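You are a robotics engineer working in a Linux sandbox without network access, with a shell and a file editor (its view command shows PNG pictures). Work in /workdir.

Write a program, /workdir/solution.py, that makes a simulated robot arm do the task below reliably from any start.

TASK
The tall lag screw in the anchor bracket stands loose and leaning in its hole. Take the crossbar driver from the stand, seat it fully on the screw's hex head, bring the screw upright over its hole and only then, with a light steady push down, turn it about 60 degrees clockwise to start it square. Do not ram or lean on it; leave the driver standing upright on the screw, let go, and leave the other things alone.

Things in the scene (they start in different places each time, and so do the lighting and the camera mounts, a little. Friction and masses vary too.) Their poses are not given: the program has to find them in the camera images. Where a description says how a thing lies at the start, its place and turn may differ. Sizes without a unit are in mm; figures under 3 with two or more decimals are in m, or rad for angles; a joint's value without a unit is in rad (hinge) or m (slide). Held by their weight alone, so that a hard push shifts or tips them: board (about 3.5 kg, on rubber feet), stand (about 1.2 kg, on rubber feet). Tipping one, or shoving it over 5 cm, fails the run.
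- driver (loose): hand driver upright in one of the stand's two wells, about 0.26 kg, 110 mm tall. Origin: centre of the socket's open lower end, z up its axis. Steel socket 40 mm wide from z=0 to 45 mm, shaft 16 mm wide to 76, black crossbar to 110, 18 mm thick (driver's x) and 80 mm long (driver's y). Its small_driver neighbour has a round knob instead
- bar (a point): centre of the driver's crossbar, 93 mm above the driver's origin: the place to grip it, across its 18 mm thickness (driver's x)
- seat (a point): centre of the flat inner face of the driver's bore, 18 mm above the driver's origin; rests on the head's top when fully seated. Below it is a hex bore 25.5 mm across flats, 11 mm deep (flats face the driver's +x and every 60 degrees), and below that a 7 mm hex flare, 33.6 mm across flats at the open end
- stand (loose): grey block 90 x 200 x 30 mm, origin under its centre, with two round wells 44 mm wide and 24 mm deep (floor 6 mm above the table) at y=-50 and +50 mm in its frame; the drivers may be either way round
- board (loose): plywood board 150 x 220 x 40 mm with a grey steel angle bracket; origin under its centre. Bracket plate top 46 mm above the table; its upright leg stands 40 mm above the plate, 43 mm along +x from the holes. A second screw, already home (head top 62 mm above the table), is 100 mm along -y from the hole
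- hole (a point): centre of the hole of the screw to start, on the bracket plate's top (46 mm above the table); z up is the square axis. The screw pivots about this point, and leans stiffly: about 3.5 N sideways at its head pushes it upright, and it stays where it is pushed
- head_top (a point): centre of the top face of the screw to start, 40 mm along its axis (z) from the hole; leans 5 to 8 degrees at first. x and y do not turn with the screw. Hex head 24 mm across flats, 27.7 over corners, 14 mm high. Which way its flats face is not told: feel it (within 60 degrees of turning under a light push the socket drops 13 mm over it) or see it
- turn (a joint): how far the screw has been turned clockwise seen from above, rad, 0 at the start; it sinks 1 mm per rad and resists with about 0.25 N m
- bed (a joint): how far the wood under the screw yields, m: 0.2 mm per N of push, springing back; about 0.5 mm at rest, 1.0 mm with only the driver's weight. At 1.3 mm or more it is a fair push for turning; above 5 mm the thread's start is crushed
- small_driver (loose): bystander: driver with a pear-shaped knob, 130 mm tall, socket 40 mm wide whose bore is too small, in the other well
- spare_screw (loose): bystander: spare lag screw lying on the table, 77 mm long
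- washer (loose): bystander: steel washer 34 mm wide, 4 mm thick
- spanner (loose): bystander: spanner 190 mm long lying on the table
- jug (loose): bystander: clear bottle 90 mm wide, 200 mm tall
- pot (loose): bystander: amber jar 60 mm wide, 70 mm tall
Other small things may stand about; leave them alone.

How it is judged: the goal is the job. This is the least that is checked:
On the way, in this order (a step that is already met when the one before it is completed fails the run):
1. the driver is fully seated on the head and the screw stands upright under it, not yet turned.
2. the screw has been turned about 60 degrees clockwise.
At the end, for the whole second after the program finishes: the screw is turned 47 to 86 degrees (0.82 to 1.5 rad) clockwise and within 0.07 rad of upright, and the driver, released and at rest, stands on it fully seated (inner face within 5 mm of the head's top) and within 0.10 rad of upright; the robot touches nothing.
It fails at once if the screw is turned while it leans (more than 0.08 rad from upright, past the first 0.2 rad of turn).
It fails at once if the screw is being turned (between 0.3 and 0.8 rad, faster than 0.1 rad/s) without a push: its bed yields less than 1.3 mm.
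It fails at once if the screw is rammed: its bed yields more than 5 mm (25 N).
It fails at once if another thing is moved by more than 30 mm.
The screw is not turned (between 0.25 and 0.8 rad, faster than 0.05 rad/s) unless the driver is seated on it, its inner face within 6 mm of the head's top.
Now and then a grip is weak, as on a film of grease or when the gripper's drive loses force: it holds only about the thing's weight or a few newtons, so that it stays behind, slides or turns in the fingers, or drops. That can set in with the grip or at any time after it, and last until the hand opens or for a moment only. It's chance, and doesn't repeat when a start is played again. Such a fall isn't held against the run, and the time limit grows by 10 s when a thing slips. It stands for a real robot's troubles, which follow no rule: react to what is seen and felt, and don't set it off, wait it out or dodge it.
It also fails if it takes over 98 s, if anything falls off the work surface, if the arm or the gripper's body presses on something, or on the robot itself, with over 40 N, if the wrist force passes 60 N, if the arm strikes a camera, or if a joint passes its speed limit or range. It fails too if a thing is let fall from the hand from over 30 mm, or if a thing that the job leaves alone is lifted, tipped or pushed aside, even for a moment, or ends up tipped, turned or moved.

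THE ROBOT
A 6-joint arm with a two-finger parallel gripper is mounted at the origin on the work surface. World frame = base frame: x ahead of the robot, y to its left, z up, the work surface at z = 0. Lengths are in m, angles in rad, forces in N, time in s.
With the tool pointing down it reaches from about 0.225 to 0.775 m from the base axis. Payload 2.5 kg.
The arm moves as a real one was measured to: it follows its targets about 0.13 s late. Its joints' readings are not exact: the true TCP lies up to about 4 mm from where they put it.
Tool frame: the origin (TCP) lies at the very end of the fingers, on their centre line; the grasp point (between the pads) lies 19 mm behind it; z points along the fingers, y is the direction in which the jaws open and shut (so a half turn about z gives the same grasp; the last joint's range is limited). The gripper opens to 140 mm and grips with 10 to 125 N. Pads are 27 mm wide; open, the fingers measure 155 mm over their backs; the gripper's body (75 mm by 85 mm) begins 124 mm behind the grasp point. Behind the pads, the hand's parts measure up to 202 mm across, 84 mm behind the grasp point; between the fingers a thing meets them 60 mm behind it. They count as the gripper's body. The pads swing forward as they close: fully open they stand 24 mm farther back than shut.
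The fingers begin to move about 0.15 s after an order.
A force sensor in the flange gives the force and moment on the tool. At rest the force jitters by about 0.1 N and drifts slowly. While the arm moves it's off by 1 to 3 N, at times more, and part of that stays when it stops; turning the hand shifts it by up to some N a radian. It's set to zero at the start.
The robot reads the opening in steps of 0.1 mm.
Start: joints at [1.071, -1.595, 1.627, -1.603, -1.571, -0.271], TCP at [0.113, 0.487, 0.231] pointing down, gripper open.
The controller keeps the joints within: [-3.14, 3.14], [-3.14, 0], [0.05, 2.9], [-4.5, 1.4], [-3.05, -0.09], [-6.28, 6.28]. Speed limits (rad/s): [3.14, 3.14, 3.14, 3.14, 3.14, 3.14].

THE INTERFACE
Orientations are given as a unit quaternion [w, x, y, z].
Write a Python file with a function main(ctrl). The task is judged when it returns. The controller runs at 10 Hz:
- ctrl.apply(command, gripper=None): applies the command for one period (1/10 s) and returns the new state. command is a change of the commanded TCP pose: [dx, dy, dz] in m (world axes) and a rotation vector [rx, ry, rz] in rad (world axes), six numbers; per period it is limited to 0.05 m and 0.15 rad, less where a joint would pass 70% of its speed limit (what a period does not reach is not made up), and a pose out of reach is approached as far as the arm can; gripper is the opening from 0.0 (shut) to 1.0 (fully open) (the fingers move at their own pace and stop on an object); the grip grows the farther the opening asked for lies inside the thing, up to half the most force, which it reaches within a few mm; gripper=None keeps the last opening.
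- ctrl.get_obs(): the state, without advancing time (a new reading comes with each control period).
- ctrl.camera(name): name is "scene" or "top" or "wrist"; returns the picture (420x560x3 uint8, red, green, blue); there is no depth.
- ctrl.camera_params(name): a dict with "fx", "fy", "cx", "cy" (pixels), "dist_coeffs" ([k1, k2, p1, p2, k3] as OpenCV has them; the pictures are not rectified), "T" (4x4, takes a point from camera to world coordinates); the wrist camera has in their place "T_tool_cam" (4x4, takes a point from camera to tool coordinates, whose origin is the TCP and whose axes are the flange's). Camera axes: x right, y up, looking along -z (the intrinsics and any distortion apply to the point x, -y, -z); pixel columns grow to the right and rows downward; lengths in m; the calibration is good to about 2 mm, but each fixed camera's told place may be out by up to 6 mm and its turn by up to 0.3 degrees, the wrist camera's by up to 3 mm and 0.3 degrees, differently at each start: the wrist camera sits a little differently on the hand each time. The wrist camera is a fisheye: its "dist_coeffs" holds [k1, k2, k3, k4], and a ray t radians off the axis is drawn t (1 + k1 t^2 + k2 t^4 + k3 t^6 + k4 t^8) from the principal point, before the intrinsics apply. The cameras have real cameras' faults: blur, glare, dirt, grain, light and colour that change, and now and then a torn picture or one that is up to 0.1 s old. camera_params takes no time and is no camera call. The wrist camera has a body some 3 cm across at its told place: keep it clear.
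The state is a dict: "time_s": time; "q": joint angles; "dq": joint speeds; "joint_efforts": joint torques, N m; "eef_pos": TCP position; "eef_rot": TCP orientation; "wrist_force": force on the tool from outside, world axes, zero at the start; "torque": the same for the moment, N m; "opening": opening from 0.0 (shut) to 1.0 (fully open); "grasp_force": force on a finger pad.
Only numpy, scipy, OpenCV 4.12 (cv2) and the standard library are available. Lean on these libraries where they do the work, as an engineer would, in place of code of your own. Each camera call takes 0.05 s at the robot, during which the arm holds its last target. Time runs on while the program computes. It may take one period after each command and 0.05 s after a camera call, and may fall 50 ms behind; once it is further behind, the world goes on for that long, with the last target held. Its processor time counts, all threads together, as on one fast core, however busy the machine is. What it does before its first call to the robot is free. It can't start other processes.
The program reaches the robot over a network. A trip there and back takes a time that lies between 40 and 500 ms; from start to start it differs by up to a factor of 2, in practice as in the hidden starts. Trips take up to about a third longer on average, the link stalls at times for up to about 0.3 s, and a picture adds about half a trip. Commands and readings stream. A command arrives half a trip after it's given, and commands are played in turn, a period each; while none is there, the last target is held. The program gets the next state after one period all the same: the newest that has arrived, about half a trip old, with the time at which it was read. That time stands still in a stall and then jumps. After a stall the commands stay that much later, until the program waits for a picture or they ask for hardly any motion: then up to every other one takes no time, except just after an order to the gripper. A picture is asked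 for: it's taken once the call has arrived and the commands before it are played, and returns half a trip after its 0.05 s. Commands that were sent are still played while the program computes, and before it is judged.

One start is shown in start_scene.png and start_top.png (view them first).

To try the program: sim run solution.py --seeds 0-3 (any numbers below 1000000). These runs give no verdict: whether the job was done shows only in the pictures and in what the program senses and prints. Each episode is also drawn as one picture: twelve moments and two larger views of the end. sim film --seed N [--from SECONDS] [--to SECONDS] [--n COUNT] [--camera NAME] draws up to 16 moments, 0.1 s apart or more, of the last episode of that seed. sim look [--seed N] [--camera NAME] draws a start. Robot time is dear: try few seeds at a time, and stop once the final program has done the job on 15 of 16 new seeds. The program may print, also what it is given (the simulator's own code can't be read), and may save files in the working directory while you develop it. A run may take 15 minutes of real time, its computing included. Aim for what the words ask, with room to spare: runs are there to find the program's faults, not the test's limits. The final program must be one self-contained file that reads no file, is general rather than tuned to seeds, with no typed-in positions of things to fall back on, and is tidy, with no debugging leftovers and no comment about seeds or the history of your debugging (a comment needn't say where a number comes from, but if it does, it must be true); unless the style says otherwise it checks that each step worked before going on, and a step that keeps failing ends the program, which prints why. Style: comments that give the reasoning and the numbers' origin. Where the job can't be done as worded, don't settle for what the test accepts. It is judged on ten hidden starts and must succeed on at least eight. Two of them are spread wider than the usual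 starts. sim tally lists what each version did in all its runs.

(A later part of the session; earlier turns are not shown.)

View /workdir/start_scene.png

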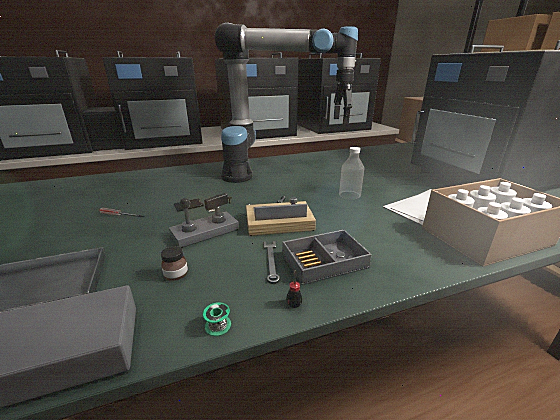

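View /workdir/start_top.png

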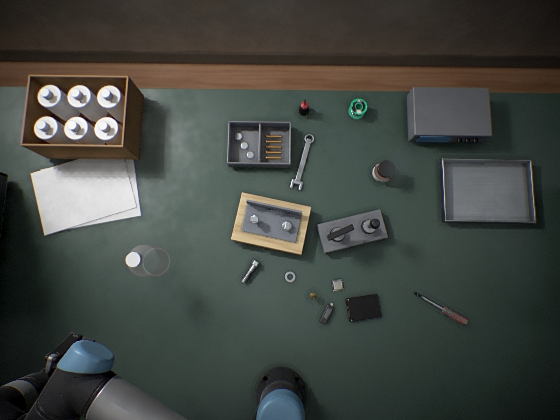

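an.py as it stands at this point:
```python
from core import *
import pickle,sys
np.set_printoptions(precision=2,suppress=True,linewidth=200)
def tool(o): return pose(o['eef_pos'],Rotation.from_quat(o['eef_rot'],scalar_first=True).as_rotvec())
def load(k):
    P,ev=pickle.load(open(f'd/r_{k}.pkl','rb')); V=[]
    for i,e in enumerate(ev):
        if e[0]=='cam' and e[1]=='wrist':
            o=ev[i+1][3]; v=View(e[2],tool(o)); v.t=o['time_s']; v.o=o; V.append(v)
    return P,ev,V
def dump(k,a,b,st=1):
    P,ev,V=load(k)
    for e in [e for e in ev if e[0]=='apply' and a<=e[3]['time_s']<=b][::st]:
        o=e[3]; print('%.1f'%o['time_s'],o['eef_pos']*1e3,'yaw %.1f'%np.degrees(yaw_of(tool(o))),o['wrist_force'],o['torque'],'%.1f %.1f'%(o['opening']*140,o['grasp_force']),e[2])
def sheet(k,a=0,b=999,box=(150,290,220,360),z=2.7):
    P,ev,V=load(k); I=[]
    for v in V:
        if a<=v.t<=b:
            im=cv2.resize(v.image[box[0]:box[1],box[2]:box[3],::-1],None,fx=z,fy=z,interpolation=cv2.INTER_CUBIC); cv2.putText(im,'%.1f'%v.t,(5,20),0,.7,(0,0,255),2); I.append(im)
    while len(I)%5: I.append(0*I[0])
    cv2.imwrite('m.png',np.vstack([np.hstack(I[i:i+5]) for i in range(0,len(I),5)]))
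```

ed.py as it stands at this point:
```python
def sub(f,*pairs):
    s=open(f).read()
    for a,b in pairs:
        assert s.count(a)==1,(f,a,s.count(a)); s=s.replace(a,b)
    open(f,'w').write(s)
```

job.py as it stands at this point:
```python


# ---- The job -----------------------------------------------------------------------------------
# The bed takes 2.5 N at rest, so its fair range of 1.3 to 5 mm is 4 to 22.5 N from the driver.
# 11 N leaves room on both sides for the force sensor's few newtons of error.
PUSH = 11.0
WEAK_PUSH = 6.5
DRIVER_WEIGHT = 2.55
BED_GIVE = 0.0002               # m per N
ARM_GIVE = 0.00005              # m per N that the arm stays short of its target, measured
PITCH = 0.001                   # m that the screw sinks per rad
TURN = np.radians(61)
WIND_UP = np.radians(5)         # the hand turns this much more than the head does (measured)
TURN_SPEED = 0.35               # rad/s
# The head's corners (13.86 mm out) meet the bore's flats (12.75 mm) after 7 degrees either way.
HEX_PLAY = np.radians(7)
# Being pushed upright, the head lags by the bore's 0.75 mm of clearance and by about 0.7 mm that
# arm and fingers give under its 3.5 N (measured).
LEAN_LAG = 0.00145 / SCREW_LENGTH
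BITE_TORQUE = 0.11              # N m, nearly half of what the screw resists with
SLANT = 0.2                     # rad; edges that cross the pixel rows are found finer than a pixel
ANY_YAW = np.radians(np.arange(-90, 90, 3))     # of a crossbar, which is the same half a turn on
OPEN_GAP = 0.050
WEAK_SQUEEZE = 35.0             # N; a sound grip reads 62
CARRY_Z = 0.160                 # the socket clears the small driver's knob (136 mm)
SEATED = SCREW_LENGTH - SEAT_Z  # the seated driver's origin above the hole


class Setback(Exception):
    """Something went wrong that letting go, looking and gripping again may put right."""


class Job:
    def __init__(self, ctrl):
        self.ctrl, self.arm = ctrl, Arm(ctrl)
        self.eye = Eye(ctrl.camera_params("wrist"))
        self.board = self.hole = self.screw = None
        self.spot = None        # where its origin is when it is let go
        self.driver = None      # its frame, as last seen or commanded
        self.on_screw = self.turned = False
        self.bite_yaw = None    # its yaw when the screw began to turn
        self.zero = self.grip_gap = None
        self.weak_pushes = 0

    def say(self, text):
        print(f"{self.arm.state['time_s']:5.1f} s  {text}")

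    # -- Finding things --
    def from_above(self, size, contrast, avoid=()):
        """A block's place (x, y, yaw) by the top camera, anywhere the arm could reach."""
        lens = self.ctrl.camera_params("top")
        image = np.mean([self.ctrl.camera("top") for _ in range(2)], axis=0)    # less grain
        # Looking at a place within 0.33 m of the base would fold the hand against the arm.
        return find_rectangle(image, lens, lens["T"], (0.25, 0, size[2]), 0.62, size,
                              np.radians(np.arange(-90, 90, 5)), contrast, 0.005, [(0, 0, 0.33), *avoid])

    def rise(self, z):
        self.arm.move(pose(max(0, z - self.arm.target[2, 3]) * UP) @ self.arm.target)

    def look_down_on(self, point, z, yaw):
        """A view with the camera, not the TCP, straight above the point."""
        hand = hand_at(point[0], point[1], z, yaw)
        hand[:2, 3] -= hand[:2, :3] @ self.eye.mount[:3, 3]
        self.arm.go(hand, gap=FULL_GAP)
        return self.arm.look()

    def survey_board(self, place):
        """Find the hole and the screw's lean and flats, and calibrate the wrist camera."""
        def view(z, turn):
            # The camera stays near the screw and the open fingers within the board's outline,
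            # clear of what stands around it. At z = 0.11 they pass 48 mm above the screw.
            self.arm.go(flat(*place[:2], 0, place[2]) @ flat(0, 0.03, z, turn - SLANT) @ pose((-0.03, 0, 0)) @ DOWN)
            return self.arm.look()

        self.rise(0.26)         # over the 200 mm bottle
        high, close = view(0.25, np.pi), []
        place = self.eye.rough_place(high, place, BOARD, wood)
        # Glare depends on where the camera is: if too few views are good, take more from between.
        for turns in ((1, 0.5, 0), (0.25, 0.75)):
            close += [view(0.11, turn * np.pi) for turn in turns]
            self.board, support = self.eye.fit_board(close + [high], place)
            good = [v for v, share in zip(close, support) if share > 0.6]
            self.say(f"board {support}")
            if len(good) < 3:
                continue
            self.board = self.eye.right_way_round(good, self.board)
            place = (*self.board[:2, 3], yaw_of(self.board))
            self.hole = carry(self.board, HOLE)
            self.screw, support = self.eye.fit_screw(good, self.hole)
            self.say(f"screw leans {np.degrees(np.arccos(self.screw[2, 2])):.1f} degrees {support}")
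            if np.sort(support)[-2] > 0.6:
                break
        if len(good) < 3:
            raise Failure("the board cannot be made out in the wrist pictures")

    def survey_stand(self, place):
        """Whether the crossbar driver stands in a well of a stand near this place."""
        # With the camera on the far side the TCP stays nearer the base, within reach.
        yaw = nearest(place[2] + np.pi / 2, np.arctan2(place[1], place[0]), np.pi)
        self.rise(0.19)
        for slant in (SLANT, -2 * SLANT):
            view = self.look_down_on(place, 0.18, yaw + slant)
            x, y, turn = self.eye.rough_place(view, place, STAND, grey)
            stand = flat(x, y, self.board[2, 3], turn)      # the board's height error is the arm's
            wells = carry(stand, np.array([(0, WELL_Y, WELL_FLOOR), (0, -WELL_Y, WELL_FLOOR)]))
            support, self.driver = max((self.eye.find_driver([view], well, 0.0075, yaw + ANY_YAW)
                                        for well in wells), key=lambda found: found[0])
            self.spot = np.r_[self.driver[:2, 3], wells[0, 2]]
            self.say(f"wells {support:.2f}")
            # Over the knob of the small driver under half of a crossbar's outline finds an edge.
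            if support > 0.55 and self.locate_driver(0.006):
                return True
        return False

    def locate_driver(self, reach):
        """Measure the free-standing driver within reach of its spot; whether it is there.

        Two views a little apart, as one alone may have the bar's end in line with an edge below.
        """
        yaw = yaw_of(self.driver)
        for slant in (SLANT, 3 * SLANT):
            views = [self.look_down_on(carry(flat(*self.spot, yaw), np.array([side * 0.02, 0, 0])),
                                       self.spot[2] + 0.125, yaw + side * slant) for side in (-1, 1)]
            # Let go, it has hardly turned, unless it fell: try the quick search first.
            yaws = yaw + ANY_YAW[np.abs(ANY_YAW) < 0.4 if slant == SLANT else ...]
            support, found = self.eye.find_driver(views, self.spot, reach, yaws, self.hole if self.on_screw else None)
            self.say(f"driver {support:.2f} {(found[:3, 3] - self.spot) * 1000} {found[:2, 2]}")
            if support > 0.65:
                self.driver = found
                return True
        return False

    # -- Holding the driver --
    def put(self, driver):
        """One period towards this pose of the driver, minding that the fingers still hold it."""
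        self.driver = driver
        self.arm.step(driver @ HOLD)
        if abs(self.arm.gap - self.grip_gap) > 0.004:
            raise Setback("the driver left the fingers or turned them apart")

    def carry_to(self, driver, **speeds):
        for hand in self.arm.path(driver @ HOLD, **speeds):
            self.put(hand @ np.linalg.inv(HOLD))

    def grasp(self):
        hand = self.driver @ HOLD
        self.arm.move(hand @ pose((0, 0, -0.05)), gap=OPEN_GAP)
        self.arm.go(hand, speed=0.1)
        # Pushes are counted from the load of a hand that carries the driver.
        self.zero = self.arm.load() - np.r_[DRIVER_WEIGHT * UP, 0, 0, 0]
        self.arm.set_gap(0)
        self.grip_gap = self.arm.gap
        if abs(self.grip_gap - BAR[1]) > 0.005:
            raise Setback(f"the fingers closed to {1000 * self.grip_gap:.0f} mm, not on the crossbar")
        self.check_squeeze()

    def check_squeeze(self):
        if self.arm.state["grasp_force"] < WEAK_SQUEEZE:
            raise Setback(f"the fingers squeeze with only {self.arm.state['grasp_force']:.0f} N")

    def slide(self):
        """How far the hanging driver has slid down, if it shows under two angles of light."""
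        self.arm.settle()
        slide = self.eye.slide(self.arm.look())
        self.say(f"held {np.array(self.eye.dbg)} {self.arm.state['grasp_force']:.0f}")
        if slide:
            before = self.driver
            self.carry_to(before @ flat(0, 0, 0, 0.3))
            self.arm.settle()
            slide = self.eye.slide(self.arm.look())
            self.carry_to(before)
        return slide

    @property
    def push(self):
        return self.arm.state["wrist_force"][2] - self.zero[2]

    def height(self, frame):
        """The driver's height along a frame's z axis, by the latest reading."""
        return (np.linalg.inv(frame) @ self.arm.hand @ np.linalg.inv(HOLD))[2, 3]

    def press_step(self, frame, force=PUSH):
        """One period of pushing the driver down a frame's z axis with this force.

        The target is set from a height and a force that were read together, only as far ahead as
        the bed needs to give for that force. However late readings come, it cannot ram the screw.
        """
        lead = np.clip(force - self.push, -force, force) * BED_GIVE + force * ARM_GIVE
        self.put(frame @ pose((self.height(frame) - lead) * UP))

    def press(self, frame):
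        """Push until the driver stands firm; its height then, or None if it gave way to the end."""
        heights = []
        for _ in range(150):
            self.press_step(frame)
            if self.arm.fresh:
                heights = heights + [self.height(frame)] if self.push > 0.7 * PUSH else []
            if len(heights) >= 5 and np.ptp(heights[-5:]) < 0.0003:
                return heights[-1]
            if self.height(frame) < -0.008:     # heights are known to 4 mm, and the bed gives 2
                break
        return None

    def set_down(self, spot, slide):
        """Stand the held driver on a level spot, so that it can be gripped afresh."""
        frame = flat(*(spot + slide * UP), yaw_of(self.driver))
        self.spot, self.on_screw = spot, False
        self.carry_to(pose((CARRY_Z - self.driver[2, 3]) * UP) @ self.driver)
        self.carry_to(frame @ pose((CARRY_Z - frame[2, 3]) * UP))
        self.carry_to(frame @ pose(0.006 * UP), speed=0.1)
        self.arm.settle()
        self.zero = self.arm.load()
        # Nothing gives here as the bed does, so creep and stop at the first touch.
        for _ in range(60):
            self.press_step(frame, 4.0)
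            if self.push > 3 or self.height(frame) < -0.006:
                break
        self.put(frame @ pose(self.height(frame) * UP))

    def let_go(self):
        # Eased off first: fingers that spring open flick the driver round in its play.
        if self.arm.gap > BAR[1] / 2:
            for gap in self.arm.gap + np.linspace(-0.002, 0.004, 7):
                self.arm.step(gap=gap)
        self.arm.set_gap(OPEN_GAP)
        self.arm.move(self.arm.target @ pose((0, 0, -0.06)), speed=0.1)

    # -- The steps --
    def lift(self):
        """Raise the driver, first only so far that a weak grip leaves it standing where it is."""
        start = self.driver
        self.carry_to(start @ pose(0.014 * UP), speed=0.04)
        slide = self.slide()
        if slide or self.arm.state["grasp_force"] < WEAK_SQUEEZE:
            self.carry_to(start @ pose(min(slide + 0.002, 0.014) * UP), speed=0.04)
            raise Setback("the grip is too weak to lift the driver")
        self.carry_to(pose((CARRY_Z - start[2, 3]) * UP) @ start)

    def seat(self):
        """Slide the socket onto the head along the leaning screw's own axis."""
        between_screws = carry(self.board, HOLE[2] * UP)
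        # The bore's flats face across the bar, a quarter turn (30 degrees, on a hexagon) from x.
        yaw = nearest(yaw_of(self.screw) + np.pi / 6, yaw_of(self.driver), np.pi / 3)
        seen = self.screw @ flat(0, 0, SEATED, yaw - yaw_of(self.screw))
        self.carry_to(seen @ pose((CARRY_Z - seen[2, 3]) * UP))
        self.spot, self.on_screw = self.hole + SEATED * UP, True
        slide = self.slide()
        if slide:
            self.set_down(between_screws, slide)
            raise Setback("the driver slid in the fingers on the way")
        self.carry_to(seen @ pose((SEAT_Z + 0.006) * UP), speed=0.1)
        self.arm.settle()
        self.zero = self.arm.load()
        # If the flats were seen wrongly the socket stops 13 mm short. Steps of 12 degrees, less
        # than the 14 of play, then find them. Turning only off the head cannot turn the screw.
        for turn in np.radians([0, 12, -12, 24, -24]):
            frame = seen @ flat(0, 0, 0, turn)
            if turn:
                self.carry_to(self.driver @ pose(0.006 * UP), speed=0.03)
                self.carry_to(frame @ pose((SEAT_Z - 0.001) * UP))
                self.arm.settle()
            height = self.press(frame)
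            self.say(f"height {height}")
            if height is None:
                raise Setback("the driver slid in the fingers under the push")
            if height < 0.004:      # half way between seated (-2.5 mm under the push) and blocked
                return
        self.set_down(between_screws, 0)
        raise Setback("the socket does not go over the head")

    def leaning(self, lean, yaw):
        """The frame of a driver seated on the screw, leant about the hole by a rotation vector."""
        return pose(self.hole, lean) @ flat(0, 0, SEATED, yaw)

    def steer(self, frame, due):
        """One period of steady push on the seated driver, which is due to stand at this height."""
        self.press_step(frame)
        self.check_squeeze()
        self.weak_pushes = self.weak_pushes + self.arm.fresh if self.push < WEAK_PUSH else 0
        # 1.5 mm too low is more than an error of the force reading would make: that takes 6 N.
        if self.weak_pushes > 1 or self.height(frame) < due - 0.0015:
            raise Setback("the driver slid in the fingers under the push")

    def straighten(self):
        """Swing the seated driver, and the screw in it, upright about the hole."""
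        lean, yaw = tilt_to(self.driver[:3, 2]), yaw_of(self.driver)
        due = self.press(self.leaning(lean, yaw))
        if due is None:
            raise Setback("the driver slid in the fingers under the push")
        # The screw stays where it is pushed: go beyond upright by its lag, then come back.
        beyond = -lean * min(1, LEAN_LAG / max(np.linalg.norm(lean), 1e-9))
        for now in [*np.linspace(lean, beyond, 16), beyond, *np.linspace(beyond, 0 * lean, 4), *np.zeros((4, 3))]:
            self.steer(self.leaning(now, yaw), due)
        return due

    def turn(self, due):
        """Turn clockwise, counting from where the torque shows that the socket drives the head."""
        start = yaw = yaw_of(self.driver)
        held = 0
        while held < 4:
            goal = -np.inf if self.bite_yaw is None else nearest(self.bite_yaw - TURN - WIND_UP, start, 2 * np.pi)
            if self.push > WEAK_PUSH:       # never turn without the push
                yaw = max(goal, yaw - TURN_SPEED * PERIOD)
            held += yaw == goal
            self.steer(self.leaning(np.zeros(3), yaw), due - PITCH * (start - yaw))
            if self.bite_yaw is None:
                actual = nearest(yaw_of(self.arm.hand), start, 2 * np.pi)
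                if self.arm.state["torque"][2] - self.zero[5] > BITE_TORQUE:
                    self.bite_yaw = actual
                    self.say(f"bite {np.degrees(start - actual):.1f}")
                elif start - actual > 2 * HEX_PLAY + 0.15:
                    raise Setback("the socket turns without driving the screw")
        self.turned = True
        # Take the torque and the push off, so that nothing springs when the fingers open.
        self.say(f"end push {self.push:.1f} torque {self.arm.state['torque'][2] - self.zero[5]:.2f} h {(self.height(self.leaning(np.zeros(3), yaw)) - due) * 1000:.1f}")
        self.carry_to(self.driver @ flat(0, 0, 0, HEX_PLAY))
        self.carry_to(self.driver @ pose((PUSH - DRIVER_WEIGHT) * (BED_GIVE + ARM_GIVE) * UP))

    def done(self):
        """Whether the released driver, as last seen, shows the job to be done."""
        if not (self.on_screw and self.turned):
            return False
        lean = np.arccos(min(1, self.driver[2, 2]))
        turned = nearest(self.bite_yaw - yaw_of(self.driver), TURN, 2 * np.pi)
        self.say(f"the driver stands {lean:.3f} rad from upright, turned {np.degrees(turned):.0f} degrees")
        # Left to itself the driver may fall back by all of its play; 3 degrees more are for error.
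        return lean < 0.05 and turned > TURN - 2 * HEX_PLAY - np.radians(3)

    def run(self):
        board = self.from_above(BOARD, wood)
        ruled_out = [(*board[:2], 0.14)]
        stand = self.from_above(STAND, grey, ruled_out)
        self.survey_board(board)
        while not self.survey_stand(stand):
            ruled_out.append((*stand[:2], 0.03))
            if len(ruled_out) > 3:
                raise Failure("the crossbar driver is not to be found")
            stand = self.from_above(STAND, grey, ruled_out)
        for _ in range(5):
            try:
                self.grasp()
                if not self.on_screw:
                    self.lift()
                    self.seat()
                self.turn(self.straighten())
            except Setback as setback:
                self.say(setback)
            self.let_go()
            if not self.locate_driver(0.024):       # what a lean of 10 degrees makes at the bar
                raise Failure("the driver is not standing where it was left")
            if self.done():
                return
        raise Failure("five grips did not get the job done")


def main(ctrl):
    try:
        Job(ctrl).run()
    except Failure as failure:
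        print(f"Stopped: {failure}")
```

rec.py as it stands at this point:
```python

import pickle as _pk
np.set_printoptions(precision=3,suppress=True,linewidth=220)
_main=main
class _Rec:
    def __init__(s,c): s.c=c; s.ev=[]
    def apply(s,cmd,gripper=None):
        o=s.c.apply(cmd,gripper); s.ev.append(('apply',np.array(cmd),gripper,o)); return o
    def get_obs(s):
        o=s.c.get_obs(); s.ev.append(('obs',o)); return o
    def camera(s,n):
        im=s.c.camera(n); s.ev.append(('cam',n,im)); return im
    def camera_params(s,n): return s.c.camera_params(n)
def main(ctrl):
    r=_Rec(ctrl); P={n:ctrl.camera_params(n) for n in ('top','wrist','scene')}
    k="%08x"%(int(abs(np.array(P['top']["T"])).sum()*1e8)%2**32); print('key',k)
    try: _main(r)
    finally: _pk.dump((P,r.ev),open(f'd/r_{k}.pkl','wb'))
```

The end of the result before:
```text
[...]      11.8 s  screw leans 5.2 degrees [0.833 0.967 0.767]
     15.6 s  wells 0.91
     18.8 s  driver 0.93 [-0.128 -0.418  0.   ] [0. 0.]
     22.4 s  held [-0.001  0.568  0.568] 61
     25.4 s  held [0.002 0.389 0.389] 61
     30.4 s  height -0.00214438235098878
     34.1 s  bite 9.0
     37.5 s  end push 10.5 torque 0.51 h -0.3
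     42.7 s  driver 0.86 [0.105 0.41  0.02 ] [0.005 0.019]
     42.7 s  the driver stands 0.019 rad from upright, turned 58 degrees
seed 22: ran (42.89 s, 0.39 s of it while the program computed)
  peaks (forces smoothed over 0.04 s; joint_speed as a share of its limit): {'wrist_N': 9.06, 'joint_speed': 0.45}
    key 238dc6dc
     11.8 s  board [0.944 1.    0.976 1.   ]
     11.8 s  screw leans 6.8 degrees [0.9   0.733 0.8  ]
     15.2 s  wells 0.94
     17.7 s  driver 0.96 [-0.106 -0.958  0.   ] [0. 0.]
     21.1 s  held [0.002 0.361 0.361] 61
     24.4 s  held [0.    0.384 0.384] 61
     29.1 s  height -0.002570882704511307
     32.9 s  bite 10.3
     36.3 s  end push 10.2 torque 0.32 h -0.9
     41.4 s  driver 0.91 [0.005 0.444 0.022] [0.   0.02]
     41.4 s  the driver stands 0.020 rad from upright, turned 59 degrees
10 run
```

```bash
cd /workdir; cat > t9.py <<'E'
from an import *
Y=np.radians(np.arange(-90,90,5))
for k in '23d904ab 23a069ea 239d217a 23fb69c4 2383752c 23b3ffb2 23818e26 23d18c95 24114555 238dc6dc'.split():
    P,ev,V=load(k)
    eye=Eye(P['wrist']); top=np.mean([e[2] for e in ev if e[0]=='cam' and e[1]=='top'][:2],0); T=P['top']
    b=find_rectangle(top,T,T['T'],(.35,0,.04),.55,BOARD,Y,wood,.005)
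    B,_=eye.fit_board(V[:4],eye.rough_place(V[0],b,BOARD,wood)); h=carry(B,HOLE); S,_=eye.fit_screw(V[1:4],h)
    y=yaw_of(V[-1].hand)-.2+np.radians(np.arange(-24,25,3)); r=[]
    for vs in (V[-2:],V[-2:-1],V[-1:]):
        s,D=eye.find_driver(vs,h+.022*UP,.012,y,h); r.append((carry(D,.11*UP)-h)[:2]*1e3)
    print(k,'lean0',S[:2,2]*40,'bar',*r,'yaw %.0f'%np.degrees(yaw_of(D)),D[:2,2])
dump('23d18c95',27.5,37,1)
E
python3 t9.py
```

```text
23d904ab lean0 [-4.54  0.61] bar [ 0.03 -2.47] [ 0.35 -2.56] [-0.31 -2.4 ] yaw -166 [-0.   -0.02]
23a069ea lean0 [-4.15 -2.04] bar [ 0.07 -0.75] [ 0.56 -0.86] [-0.68 -0.22] yaw -179 [-0.01 -0.  ]
239d217a lean0 [-4.6   1.41] bar [0.45 3.03] [0.75 3.2 ] [0.13 2.85] yaw -141 [0.   0.02]
23fb69c4 lean0 [-4.12 -0.09] bar [0.04 3.31] [0.02 3.2 ] [-0.07  3.37] yaw -157 [-0.    0.03]
2383752c lean0 [-4.89  1.58] bar [-0.01 -2.5 ] [-0.03 -2.49] [ 0.01 -2.5 ] yaw -140 [ 0.   -0.02]
23b3ffb2 lean0 [-4.43  0.22] bar [ 0.21 -2.09] [-0.19 -2.19] [ 0.63 -1.99] yaw 15 [ 0.   -0.02]
23818e26 lean0 [-3.58  0.23] bar [1.5 0.3] [1.11 0.41] [1.89 0.19] yaw -22 [0.01 0.  ]
23d18c95 lean0 [-4.16  2.03] bar [-1.14  5.15] [-0.98  5.26] [-1.33  5.01] yaw -131 [-0.01  0.04]
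24114555 lean0 [-3.55  0.82] bar [0.57 2.44] [0.06 2.43] [1.06 2.44] yaw 15 [0.01 0.02]
238dc6dc lean0 [-4.72  0.33] bar [0.03 2.66] [0.25 2.91] [-0.13  2.49] yaw -123 [-0.    0.02]
27.5 [470.65  40.71 140.62] yaw -65.3 [ 2.36 -5.57  4.47] [0.04 0.59 0.12] 16.2 62.0 None
27.6 [470.8   40.7  140.13] yaw -65.3 [ 2.2  -5.52  6.55] [0.09 0.69 0.11] 16.2 62.2 None
27.7 [470.89  40.66 139.92] yaw -65.3 [ 2.32 -4.94  7.19] [0.11 0.73 0.1 ] 16.2 62.3 None
27.8 [470.96  40.68 139.72] yaw -65.3 [ 2.03 -4.5   8.05] [0.13 0.77 0.09] 16.2 62.4 None
27.9 [471.01  40.65 139.6 ] yaw -65.3 [ 1.73 -4.22  8.46] [0.14 0.79 0.1 ] 16.2 62.5 None
28.0 [471.05  40.64 139.52] yaw -65.3 [ 1.61 -4.57  8.86] [0.14 0.8  0.09] 16.2 62.6 None
28.1 [471.06  40.59 139.48] yaw -65.3 [ 1.91 -4.61  9.03] [0.12 0.79 0.1 ] 16.2 62.6 None
28.2 [471.06  40.64 139.43] yaw -65.3 [ 2.06 -4.65  9.23] [0.12 0.8  0.09] 16.2 62.6 None
28.3 [471.08  40.64 139.43] yaw -65.3 [ 1.97 -4.42  9.38] [0.13 0.83 0.1 ] 16.2 62.6 None
28.4 [471.06  40.62 139.41] yaw -65.3 [ 1.96 -4.66  9.36] [0.13 0.84 0.1 ] 16.2 62.6 None
28.5 [471.06  40.61 139.41] yaw -65.4 [ 2.1  -4.33  9.55] [0.13 0.76 0.09] 16.2 62.7 None
28.6 [471.09  40.6  139.41] yaw -65.4 [ 2.3  -4.35  9.28] [0.13 0.75 0.11] 16.2 62.7 None
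28.7 [471.08  40.6  139.41] yaw -65.5 [ 2.46 -4.23  9.26] [0.11 0.74 0.1 ] 16.2 62.7 None
28.8 [471.08  40.63 139.42] yaw -65.5 [ 1.91 -4.25  9.28] [0.11 0.74 0.09] 16.2 62.7 None
28.9 [471.11  40.63 139.42] yaw -65.5 [ 2.03 -4.22  9.33] [0.12 0.75 0.1 ] 16.2 62.7 None
29.0 [471.06  40.65 139.37] yaw -65.5 [ 1.69 -4.11  9.5 ] [0.15 0.77 0.1 ] 16.2 62.7 None
29.1 [471.53  40.42 139.43] yaw -65.4 [ 1.32 -3.63  9.26] [0.21 0.82 0.1 ] 16.2 62.7 None
29.2 [472.21  40.08 139.5 ] yaw -65.4 [ 0.88 -4.91  8.83] [0.19 0.88 0.12] 16.2 62.9 None
29.3 [472.96  39.73 139.55] yaw -65.4 [ 1.32 -5.05  8.21] [0.2  0.8  0.13] 16.2 62.9 None
29.4 [473.57  39.42 139.56] yaw -65.4 [ 0.9  -4.87  9.02] [0.21 0.83 0.12] 16.2 63.0 None
29.4 [473.57  39.42 139.56] yaw -65.4 [ 0.9  -4.87  9.02] [0.21 0.83 0.12] 16.2 63.0 None
29.6 [475.64  38.4  139.58] yaw -65.3 [ 1.44 -5.52  8.71] [0.15 0.77 0.12] 16.2 63.3 None
29.7 [476.22  38.12 139.58] yaw -65.3 [ 1.52 -5.29  8.8 ] [0.18 0.76 0.11] 16.2 63.3 None
29.8 [476.93  37.79 139.67] yaw -65.3 [ 2.45 -5.    8.98] [0.18 0.59 0.13] 16.2 63.4 None
29.9 [477.79  37.36 139.66] yaw -65.3 [ 1.17 -5.17  8.97] [0.19 0.69 0.13] 16.2 63.5 None
30.0 [478.68  36.93 139.64] yaw -65.3 [ 1.53 -5.04  9.31] [0.18 0.66 0.12] 16.2 63.6 None
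30.1 [479.49  36.53 139.63] yaw -65.3 [ 1.29 -5.72  7.74] [0.17 0.67 0.14] 16.2 63.8 None
30.1 [479.61  36.48 139.59] yaw -65.3 [ 1.81 -5.47  8.47] [0.17 0.64 0.14] 16.2 63.8 None
30.3 [481.16  35.7  139.61] yaw -65.3 [ 2.15 -4.92  7.61] [0.14 0.63 0.13] 16.2 64.0 None
30.4 [481.79  35.38 139.64] yaw -65.3 [ 2.09 -5.71  7.88] [0.13 0.6  0.14] 16.2 64.1 None
30.5 [482.38  35.15 139.42] yaw -65.3 [ 2.41 -5.82  8.08] [0.11 0.59 0.15] 16.2 64.2 None
30.6 [483.08  34.78 139.35] yaw -65.3 [ 2.31 -5.25  8.16] [0.12 0.56 0.14] 16.2 64.3 None
30.7 [483.61  34.5  139.32] yaw -65.3 [ 2.05 -5.77  8.48] [0.07 0.51 0.14] 16.2 64.5 None
30.8 [483.29  34.63 139.13] yaw -65.3 [ 2.51 -6.51  8.71] [0.03 0.42 0.16] 16.2 64.5 None
30.9 [482.55  34.96 139.18] yaw -65.3 [ 3.1  -7.09  7.75] [-0.05  0.23  0.16] 16.2 64.6 None
31.0 [481.62  35.45 139.18] yaw -65.3 [ 3.51 -5.56  7.16] [-0.01  0.12  0.14] 16.2 64.8 None
31.1 [481.03  35.84 139.18] yaw -65.3 [ 3.14 -5.56  6.54] [ 0.01 -0.    0.13] 16.2 65.0 None
31.2 [480.92  35.89 139.05] yaw -65.3 [ 3.52 -5.84  6.91] [ 0.02 -0.    0.15] 16.3 65.1 None
31.3 [480.88  35.89 138.93] yaw -65.3 [ 3.41 -6.07  7.51] [0.04 0.03 0.15] 16.3 65.1 None
31.4 [480.92  35.89 138.81] yaw -65.3 [ 3.42 -6.26  8.22] [0.05 0.07 0.16] 16.3 65.2 None
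31.5 [480.9   35.9  138.72] yaw -66.3 [ 4.58 -6.27  8.9 ] [0.09 0.11 0.19] 16.3 65.3 None
31.6 [480.9   35.92 138.67] yaw -68.0 [ 3.72 -5.5   8.77] [0.19 0.22 0.18] 16.3 65.3 None
31.7 [480.87  35.93 138.66] yaw -69.9 [ 3.02 -5.76  8.83] [0.29 0.3  0.19] 16.3 65.3 None
31.8 [480.81  35.97 138.67] yaw -71.9 [ 2.81 -5.55  8.26] [0.28 0.37 0.22] 16.3 65.3 None
31.9 [480.8   35.91 138.64] yaw -73.7 [ 2.53 -6.06  8.58] [0.22 0.39 0.29] 16.3 65.3 None
32.0 [480.79  35.96 138.62] yaw -75.7 [ 2.49 -5.9   8.26] [0.17 0.4  0.42] 16.3 65.4 None
32.1 [480.79  35.94 138.54] yaw -77.7 [ 2.39 -5.56  8.47] [0.16 0.43 0.4 ] 16.3 65.4 None
32.2 [480.79  35.94 138.55] yaw -79.7 [ 1.76 -6.9   9.24] [0.15 0.46 0.41] 16.3 65.4 None
32.3 [480.75  35.95 138.48] yaw -81.9 [ 2.51 -5.51  7.86] [0.18 0.46 0.38] 16.3 65.4 None
32.4 [480.77  35.95 138.41] yaw -83.9 [ 1.45 -5.99  9.17] [0.17 0.49 0.4 ] 16.3 65.5 None
32.5 [480.73  35.96 138.45] yaw -85.9 [ 1.59 -6.66  9.07] [0.15 0.5  0.42] 16.3 65.5 None
32.6 [480.78  35.92 138.4 ] yaw -87.8 [ 1.92 -6.05  8.44] [0.18 0.53 0.4 ] 16.3 65.5 None
32.7 [480.75  35.97 138.36] yaw -89.9 [ 1.27 -5.86  8.24] [0.2  0.56 0.42] 16.3 65.6 None
32.8 [480.72  35.95 138.35] yaw -91.9 [ 0.93 -6.76  7.69] [0.19 0.56 0.41] 16.3 65.6 None
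32.9 [480.69  35.98 138.29] yaw -93.9 [ 0.88 -6.41  7.98] [0.23 0.57 0.42] 16.3 65.6 None
33.0 [480.72  35.97 138.21] yaw -95.9 [ 1.   -7.06  8.76] [0.24 0.61 0.42] 16.3 65.7 None
33.1 [480.74  36.   138.12] yaw -97.8 [ 0.53 -6.44  8.69] [0.25 0.64 0.42] 16.3 65.7 None
33.2 [480.73  35.96 138.05] yaw -100.0 [ 0.06 -6.59  8.64] [0.26 0.65 0.41] 16.3 65.8 None
33.3 [480.72  35.99 138.05] yaw -102.0 [ 0.59 -7.08  8.53] [0.27 0.65 0.41] 16.3 65.8 None
33.4 [480.71  36.01 138.05] yaw -103.8 [ 0.43 -7.09  8.37] [0.27 0.65 0.43] 16.3 65.8 None
33.5 [480.71  36.02 137.97] yaw -106.0 [-0.11 -7.1   8.01] [0.31 0.67 0.42] 16.3 65.9 None
33.6 [480.67  36.01 137.87] yaw -107.8 [ 0.42 -7.44  8.63] [0.35 0.68 0.42] 16.3 65.9 None
33.7 [480.7   36.03 137.88] yaw -109.8 [-0.44 -7.5   9.  ] [0.34 0.71 0.44] 16.3 65.9 None
33.8 [480.72  36.02 137.8 ] yaw -112.0 [ 0.08 -7.47  9.44] [0.38 0.7  0.44] 16.3 66.0 None
33.9 [480.69  36.05 137.73] yaw -114.0 [-0.35 -7.45  8.31] [0.41 0.7  0.44] 16.3 66.1 None
34.0 [480.71  36.04 137.76] yaw -116.0 [-0.08 -6.55  8.05] [0.41 0.67 0.44] 16.3 66.1 None
34.1 [480.68  36.06 137.76] yaw -117.8 [-0.16 -7.3   7.87] [0.38 0.67 0.44] 16.3 66.0 None
34.1 [480.68  36.06 137.76] yaw -117.8 [-0.16 -7.3   7.87] [0.38 0.67 0.44] 16.3 66.0 None
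34.1 [480.68  36.06 137.76] yaw -117.8 [-0.16 -7.3   7.87] [0.38 0.67 0.44] 16.3 66.0 None
34.4 [480.7   36.08 137.51] yaw -123.0 [-1.75 -6.01  8.93] [0.51 0.7  0.42] 16.3 66.2 None
34.5 [480.73  36.1  137.49] yaw -123.8 [-1.18 -6.39  8.46] [0.53 0.7  0.43] 16.3 66.3 None
34.6 [480.71  36.07 137.44] yaw -125.6 [-1.37 -6.45  9.34] [0.53 0.71 0.42] 16.3 66.3 None
34.7 [480.7   36.11 137.47] yaw -127.4 [-2.01 -6.24  9.38] [0.55 0.71 0.46] 16.3 66.3 None
34.8 [480.65  36.12 137.4 ] yaw -129.5 [-1.29 -6.53  8.31] [0.51 0.69 0.45] 16.3 66.3 None
34.9 [480.71  36.12 137.38] yaw -131.4 [-2.9  -6.59  9.33] [0.56 0.71 0.44] 16.3 66.4 None
35.0 [480.71  36.1  137.34] yaw -133.2 [-2.42 -6.5   8.59] [0.58 0.69 0.46] 16.3 66.4 None
35.1 [480.68  36.15 137.38] yaw -135.5 [-2.34 -5.88  9.06] [0.58 0.67 0.42] 16.3 66.4 None
35.2 [480.71  36.1  137.38] yaw -137.4 [-2.64 -6.88  8.04] [0.6  0.67 0.45] 16.3 66.4 None
35.3 [480.7   36.16 137.27] yaw -138.8 [-2.15 -5.58  8.82] [0.63 0.66 0.44] 16.3 66.5 None
35.3 [480.7   36.16 137.27] yaw -138.8 [-2.15 -5.58  8.82] [0.63 0.66 0.44] 16.3 66.5 None
35.5 [480.71  36.12 137.21] yaw -139.7 [-2.35 -5.61  8.05] [0.62 0.69 0.45] 16.3 66.5 None
35.6 [480.72  36.14 137.19] yaw -139.5 [-2.05 -5.72  8.53] [0.66 0.66 0.41] 16.3 66.6 None
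35.7 [480.7   36.15 137.13] yaw -138.0 [-1.5  -5.51  8.42] [0.69 0.65 0.19] 16.3 66.6 None
35.8 [480.7   36.09 137.09] yaw -135.5 [-2.07 -6.38  9.09] [0.53 0.59 0.12] 16.3 66.7 None
35.9 [480.72  36.05 137.14] yaw -133.7 [-1.88 -6.26  8.05] [0.52 0.54 0.08] 16.3 66.7 None
36.0 [480.64  36.11 137.51] yaw -133.0 [-1.8  -5.43  5.62] [0.52 0.47 0.07] 16.3 66.6 0.10215714285714285
36.1 [480.59  36.12 138.07] yaw -132.8 [-0.69 -6.33  2.66] [0.52 0.33 0.07] 16.3 66.3 0.10929999999999998
36.2 [480.49  36.13 138.57] yaw -132.7 [-0.65 -6.25  1.46] [0.54 0.24 0.08] 16.3 66.0 0.11644285714285714
36.3 [480.45  36.15 138.71] yaw -132.7 [-0.12 -6.05  1.39] [0.48 0.21 0.07] 16.3 66.0 0.12358571428571428
36.4 [480.42  36.15 138.71] yaw -132.7 [-0.38 -6.46  1.12] [0.49 0.17 0.08] 16.3 66.0 0.13072857142857142
36.5 [480.42  36.17 138.74] yaw -132.7 [-0.37 -6.49  1.  ] [0.52 0.19 0.1 ] 16.8 48.4 0.13787142857142856
36.6 [480.4   36.22 138.69] yaw -132.7 [-0.32 -6.31  0.56] [0.59 0.17 0.08] 17.4 20.4 0.1450142857142857
36.7 [480.41  36.13 138.7 ] yaw -132.7 [-0.55 -7.32  0.47] [0.2  0.09 0.08] 18.2 0.4 0.35714285714285715
36.8 [480.42  36.   138.7 ] yaw -132.7 [-0.37 -7.39  0.07] [0.07 0.03 0.07] 19.3 0.2 None
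36.9 [480.43  35.96 138.7 ] yaw -132.7 [-0.26 -7.45 -0.1 ] [-0.04  0.02  0.08] 20.3 0.1 None
```

```bash
cd /workdir; python3 - <<'E'
from ed import sub
s=open('job.py').read()
a=s.index("    def seat(self):"); b=s.index("def main(ctrl)")
s=s[:a]+'''    def seat(self):
        """Slide the socket onto the head along the leaning screw's own axis."""
        between_screws = carry(self.board, HOLE[2] * UP)
        # The bore's flats face across the bar, a quarter turn (30 degrees, on a hexagon) from x.
        yaw = nearest(yaw_of(self.screw) + np.pi / 6, yaw_of(self.driver), np.pi / 3)
        seen = self.screw @ flat(0, 0, SEATED, yaw - yaw_of(self.screw))
        self.carry_to(seen @ pose((CARRY_Z - seen[2, 3]) * UP))
        self.spot, self.on_screw = self.hole + SEATED * UP, True
        slide = self.slide()
        if slide:
            self.set_down(between_screws, slide)
            raise Setback("the driver slid in the fingers on the way")
        # If the flats were seen wrongly the socket stops 13 mm short. Steps of 12 degrees, less
        # than the 14 of play, then find them. Made clear of the head, they cannot turn the screw.
        height = SEAT_Z + 0.002
        for turn in np.radians([0, 12, -12, 24, -24]):
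            frame = seen @ flat(0, 0, 0, turn)
            if turn:
                self.carry_to(self.driver @ pose(SEAT_Z * UP), speed=0.05)
                self.carry_to(frame @ pose((height + SEAT_Z) * UP))
            self.carry_to(frame @ pose((max(height, 0.012) + 0.004) * UP), speed=0.1)
            self.arm.settle()
            if not turn:
                self.zero = self.arm.load()
            height = self.press(frame)
            if height < 0.004:      # half way between seated (-2.5 mm under the push) and blocked
                self.say("the driver is seated")
                return
            self.say(f"the socket stops {1000 * height:.0f} mm short")
        self.set_down(between_screws, height + 0.003)       # it may hang that much too low
        raise Setback("the socket does not go over the head")

    def on_head(self, yaw, lean=(0, 0, 0)):
        """The frame of a driver seated on the screw, leant about the hole by a rotation vector."""
        return pose(self.hole, lean) @ flat(0, 0, SEATED, yaw)

    def steer(self, frame, due):
        """One period of steady push on the seated driver, which is due to stand at this height."""
        self.press_step(frame)
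        self.check_squeeze()
        self.weak_pushes = self.weak_pushes + self.arm.fresh if self.push < WEAK_PUSH else 0
        # 1.5 mm too low is more than an error of the force reading would make: that takes 6 N.
        if self.weak_pushes > 1 or self.height(frame) < due - 0.0015:
            raise Setback("the driver slid in the fingers under the push")

    def straighten(self):
        """Swing the seated driver, and the screw in it, upright about the hole."""
        lean, yaw = tilt_to(self.driver[:3, 2]), yaw_of(self.driver)
        due = self.press(self.on_head(yaw, lean))
        # The screw stays where it is pushed: go beyond upright by its lag, then come back.
        beyond = -lean * LEAN_LAG / max(np.linalg.norm(lean), LEAN_LAG)
        for a, b in ((lean, beyond), (beyond, 0 * lean)):
            for now in [*np.linspace(a, b, 2 + int(np.linalg.norm(b - a) / (LEAN_SPEED * PERIOD))), b]:
                self.steer(self.on_head(yaw, now), due)

    def turn(self):
        """Turn clockwise, counting from where the torque shows that the socket drives the head."""
        start = yaw = yaw_of(self.driver)
        due = self.press(self.on_head(yaw))
        periods_at_goal = 0
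        while periods_at_goal < 4:      # the arm follows late
            goal = -np.inf if self.bite_yaw is None else nearest(self.bite_yaw - TURN - WIND_UP, start, 2 * np.pi)
            if self.push > WEAK_PUSH:       # never turn without the push
                yaw = max(goal, yaw - TURN_SPEED * PERIOD)
            periods_at_goal += yaw == goal
            self.steer(self.on_head(yaw), due - PITCH * (start - yaw))
            if self.bite_yaw is None:
                actual = nearest(yaw_of(self.arm.hand), start, 2 * np.pi)
                if self.arm.state["torque"][2] - self.zero[5] > BITE_TORQUE:
                    self.bite_yaw = actual
                elif start - actual > 3 * HEX_PLAY:
                    raise Setback("the socket turns without driving the screw")
        self.turned = True
        self.carry_to(self.driver @ flat(0, 0, 0, HEX_PLAY))        # take the torque off

    def work(self, upright):
        """With one grip, take the job as far as it can go before the next look."""
        self.grasp()
        if not self.on_screw:
            self.lift()
            self.seat()
        self.straighten()
        if upright:
            self.turn()
        # Take the push off, so that nothing springs when the fingers open.
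        self.carry_to(self.driver @ pose((PUSH - DRIVER_WEIGHT) * (BED_GIVE + ARM_GIVE) * UP))

    def run(self):
        board = self.from_above(BOARD, wood)
        ruled_out = [(*board[:2], 0.14)]
        stand = self.from_above(STAND, grey, ruled_out)
        self.survey_board(board)
        while not self.survey_stand(stand):
            ruled_out.append((*stand[:2], 0.03))
            if len(ruled_out) > 3:
                raise Failure("the crossbar driver is not to be found")
            stand = self.from_above(STAND, grey, ruled_out)

        # A crooked start cannot be undone, and the held driver hides the screw. So it is let go
        # after straightening: standing flat on the head, it shows the screw's lean.
        upright, looks = False, 0
        for _ in range(7):
            try:
                self.work(upright)
            except Setback as setback:
                self.say(f"{setback}; letting go to grip again")
            self.let_go()
            if not self.locate_driver(0.024):       # what a lean of 10 degrees makes at the bar
                raise Failure("the driver has fallen and does not stand where it can be gripped")
            if not self.on_screw:
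                upright = False
                continue
            lean, looks = np.linalg.norm(tilt_to(self.driver[:3, 2])), looks + 1
            self.say(f"the screw leans {lean:.3f} rad")
            # 0.07 rad is allowed. Try for under half of that while there is time and no thread.
            upright = lean < (0.03 if looks < 3 and self.bite_yaw is None else 0.055)
            if upright and self.turned:
                turned = nearest(self.bite_yaw - yaw_of(self.driver), TURN, 2 * np.pi)
                # Left to itself the driver may fall back by all its play; 3 degrees are for error.
                if turned > TURN - 2 * HEX_PLAY - np.radians(3):
                    self.say(f"done: the driver stands on the screw, turned {np.degrees(turned):.0f} degrees")
                    return
        raise Failure("seven grips did not get the job done")


'''+s[b:]
open('job.py','w').write(s)
sub('job.py',
('''stands firm; its height then, or None if it gave way to the end."""''','''stands firm; its height then."""'''),
("                break\n        return None\n","                break\n        raise Setback(\"the driver slid in the fingers under the push\")\n"),
("TURN_SPEED = 0.35               # rad/s","TURN_SPEED, LEAN_SPEED = 0.35, 0.1      # rad/s"),
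("        for _ in range(60):\n            self.press_step(frame, 4.0)\n            if self.push > 3 or self.height(frame) < -0.006:","        for _ in range(120):\n            self.press_step(frame, 4.0)\n            if self.push > 3 or self.height(frame) < -0.006 - slide:"),
("np.linspace(-0.002, 0.004, 7)","np.linspace(-0.0005, 0.0025, 5)"),
("pose((0, 0, -0.06)), speed=0.1)","pose((0, 0, -0.07)), speed=0.12)"),
("self.spot[2] + 0.125","self.spot[2] + 0.135"),
("hand @ pose((0, 0, -0.05)), gap","hand @ pose((0, 0, -0.06)), gap"),
)
E
cat > inject.py <<'E'

# dev only: faults chosen by the start's key
import pickle as _p2
_FAULTS=_p2.load(open('faults.pkl','rb'))
_init=Job.__init__
def _i(self,ctrl):
    _init(self,ctrl); k="%08x"%(int(abs(np.array(ctrl.camera_params('top')["T"])).sum()*1e8)%2**32); self.fault=_FAULTS.get(k,''); print('FAULT',self.fault)
Job.__init__=_i
_sb=Job.survey_board
def _s(self,p):
    _sb(self,p)
    if 'hex' in self.fault: self.screw=self.screw@flat(0,0,0,np.radians(27))
    if 'head' in self.fault: self.screw=pose(self.hole,(.07,.03,0))@pose(-self.hole)@self.screw
Job.survey_board=_s
_ps=Job.press_step
def _pp(self,frame,force=PUSH):
    if 'turn' in self.fault and self.bite_yaw is not None and nearest(self.bite_yaw-yaw_of(self.driver),.5,2*np.pi)>.4:
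        self.fault=''; self.arm.step(gap=.0179); self.say('INJECT')
    if 'seat' in self.fault and self.height(frame)<.006:
        self.fault=''; self.arm.step(gap=.01795); self.say('INJECT')
    _ps(self,frame,force)
Job.press_step=_pp
_se=Job.seat
def _ss(self):
    if 'slide' in self.fault:
        self.fault=''; d=self.driver; self.carry_to(flat(*self.spot[:2],d[2,3],yaw_of(d))); self.carry_to(flat(*self.spot,yaw_of(d))@pose(.001*UP),speed=.1); self.arm.settle()
        self.arm.set_gap(.03); self.arm.go(self.arm.target@pose((0,0,-.012))); self.arm.set_gap(0); self.grip_gap=self.arm.gap; self.carry_to(d); self.say('INJECT')
    _se(self)
Job.seat=_ss
E
python3 -c "
import pickle; pickle.dump({'239d217a':'hex','23fb69c4':'head','2383752c':'turn','23b3ffb2':'seat','23818e26':'slide'},open('faults.pkl','wb'))"
cat core.py arm.py job.py inject.py rec.py > dev.py; sim run dev.py --seeds 15-20 | grep -v -e drawn -e printed
```

```text
seed 15: ran (63.29 s, 0.53 s of it while the program computed)
  peaks (forces smoothed over 0.04 s; joint_speed as a share of its limit): {'wrist_N': 10.62, 'joint_speed': 0.45}
    key 239d217a
    FAULT hex
     11.9 s  board [0.935 0.935 0.968 1.   ]
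     11.9 s  screw leans 6.9 degrees [0.8   0.9   0.767]
     15.0 s  wells 0.92
     17.6 s  driver 0.95 [-0.114 -0.804  0.   ] [0. 0.]
     21.0 s  held [0.    0.801 0.801] 61
     24.6 s  held [-0.001  0.654  0.654] 61
     28.4 s  the socket stops 9 mm short
     31.3 s  the socket stops 9 mm short
     35.9 s  the socket stops 4 mm short
     40.9 s  the driver is seated
     48.4 s  driver 0.86 [0.293 0.396 0.027] [0.013 0.018]
     48.4 s  the screw leans 0.022 rad
     61.8 s  driver 0.93 [0.235 0.262 0.014] [0.011 0.012]
     61.8 s  the screw leans 0.016 rad
     61.8 s  done: the driver stands on the screw, turned 59 degrees
seed 16: ran (84.68 s, 0.53 s of it while the program computed)
  peaks (forces smoothed over 0.04 s; joint_speed as a share of its limit): {'wrist_N': 11.38, 'joint_speed': 0.44}
    key 23fb69c4
    FAULT head
     11.6 s  board [0.935 0.927 0.919 1.   ]
     11.6 s  screw leans 5.9 degrees [0.767 0.967 0.833]
     15.0 s  wells 0.94
     17.5 s  driver 0.95 [0.314 0.185 0.   ] [0. 0.]
     20.7 s  held [0.001 0.624 0.624] 61
     23.3 s  held [0.001 0.399 0.399] 61
     27.1 s  the socket stops 8 mm short
     30.2 s  the socket stops 8 mm short
     33.6 s  the socket stops 8 mm short
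     37.2 s  the socket stops 9 mm short
     41.1 s  the socket stops 9 mm short
     49.1 s  the socket does not go over the head; letting go to grip again
     53.1 s  driver 0.97 [-0.844 -0.284  0.   ] [0. 0.]
     56.4 s  held [0.001 0.69  0.69 ] 61
     58.1 s  held [0.001 0.403 0.403] 61
     63.2 s  the driver is seated
     70.1 s  driver 0.95 [ 0.143 -0.008  0.002] [ 0.006 -0.   ]
     70.1 s  the screw leans 0.006 rad
     83.2 s  driver 0.92 [0.112 0.015 0.001] [0.005 0.001]
     83.2 s  the screw leans 0.005 rad
     83.2 s  done: the driver stands on the screw, turned 59 degrees
seed 17: ran (60.97 s, 0.33 s of it while the program computed)
  peaks (forces smoothed over 0.04 s; joint_speed as a share of its limit): {'wrist_N': 9.79, 'joint_speed': 0.46}
    key 2383752c
    FAULT turn
     10.9 s  board [0.919 0.992 0.976 1.   ]
     10.9 s  screw leans 7.4 degrees [0.733 0.833 0.9  ]
     14.0 s  wells 0.89
     16.8 s  driver 0.96 [-0.152 -0.456  0.   ] [0. 0.]
     20.3 s  held [0.   0.87 0.87] 61
     23.7 s  held [0.003 0.775 0.775] 61
     28.7 s  the driver is seated
     36.4 s  driver 0.94 [ 0.171 -0.375  0.019] [ 0.008 -0.017]
     36.4 s  the screw leans 0.019 rad
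     43.0 s  INJECT
     43.3 s  the fingers squeeze with only 8 N; letting go to grip again
     47.8 s  driver 0.97 [ 0.058 -0.421  0.021] [ 0.003 -0.019]
     47.8 s  the screw leans 0.019 rad
     59.5 s  driver 0.92 [ 0.08  -0.268  0.009] [ 0.004 -0.012]
     59.5 s  the screw leans 0.013 rad
     59.5 s  done: the driver stands on the screw, turned 59 degrees
seed 18: ran (58.63 s, 0.49 s of it while the program computed)
  peaks (forces smoothed over 0.04 s; joint_speed as a share of its limit): {'wrist_N': 9.87, 'joint_speed': 0.45}
    key 23b3ffb2
    FAULT seat
     11.2 s  board [0.944 1.    0.976 1.   ]
     11.2 s  screw leans 6.4 degrees [1.    0.7   0.933]
     15.2 s  wells 0.89
     17.8 s  driver 0.98 [-0.101 -0.361 -0.   ] [0. 0.]
     21.1 s  held [0.001 0.419 0.419] 61
     24.4 s  held [-0.003  0.343  0.343] 61
     27.8 s  INJECT
     28.9 s  the driver is seated
     29.5 s  the fingers squeeze with only 5 N; letting go to grip again
     33.8 s  driver 0.83 [-2.426  0.135  0.629] [-0.107  0.006]
     33.8 s  the screw leans 0.107 rad
     43.6 s  driver 0.77 [ 0.021 -0.419  0.02 ] [ 0.001 -0.019]
     43.6 s  the screw leans 0.019 rad
     57.1 s  driver 0.88 [-0.019 -0.181  0.004] [-0.001 -0.008]
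     57.1 s  the screw leans 0.008 rad
     57.1 s  done: the driver stands on the screw, turned 58 degrees
seed 19: ran (98.72 s, 0.48 s of it while the program computed)
  peaks (forces smoothed over 0.04 s; joint_speed as a share of its limit): {'wrist_N': 18.27, 'joint_speed': 0.47}
    key 23818e26
    FAULT slide
     11.6 s  board [0.935 0.992 0.984 1.   ]
     11.6 s  screw leans 5.0 degrees [0.567 0.867 0.733]
     16.0 s  wells 0.89
     18.9 s  driver 0.98 [-0.437 -0.796 -0.   ] [0. 0.]
     22.6 s  held [0.   0.49 0.49] 61
     27.6 s  INJECT
     30.7 s  held [0.015 0.586 0.269] 62
     35.8 s  the socket stops 11 mm short
     38.4 s  the socket stops 11 mm short
     40.8 s  the socket stops 14 mm short
     43.7 s  the socket stops 16 mm short
     48.3 s  the socket stops 21 mm short
     61.0 s  the socket does not go over the head; letting go to grip again
     65.6 s  driver 0.94 [ 0.289 -0.053 -0.   ] [0. 0.]
     69.1 s  held [0.001 0.517 0.517] 61
     70.9 s  held [0.002 0.618 0.618] 61
     76.8 s  the driver is seated
     84.0 s  driver 0.98 [0.256 0.102 0.009] [0.012 0.005]
     84.0 s  the screw leans 0.013 rad
     97.3 s  driver 0.93 [0.202 0.07  0.005] [0.009 0.003]
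     97.3 s  the screw leans 0.010 rad
     97.3 s  done: the driver stands on the screw, turned 58 degrees
seed 20: ran (51.57 s, 0.51 s of it while the program computed)
  peaks (forces smoothed over 0.04 s; joint_speed as a share of its limit): {'wrist_N': 9.17, 'joint_speed': 0.48}
    key 23d18c95
    FAULT 
     11.4 s  board [0.944 0.984 0.944 1.   ]
     11.4 s  screw leans 6.7 degrees [0.833 0.933 0.933]
     14.1 s  wells 0.73
     16.6 s  driver 0.93 [-0.542 -0.946  0.   ] [0. 0.]
     19.9 s  held [0.    0.575 0.575] 61
     22.9 s  held [0.001 0.474 0.474] 61
     28.5 s  the driver is seated
     36.3 s  driver 0.95 [0.314 0.523 0.042] [0.014 0.024]
     36.3 s  the screw leans 0.028 rad
     50.1 s  driver 0.94 [0.104 0.026 0.001] [0.005 0.001]
     50.1 s  the screw leans 0.005 rad
     50.1 s  done: the driver stands on the screw, turned 59 degrees
6 run
```

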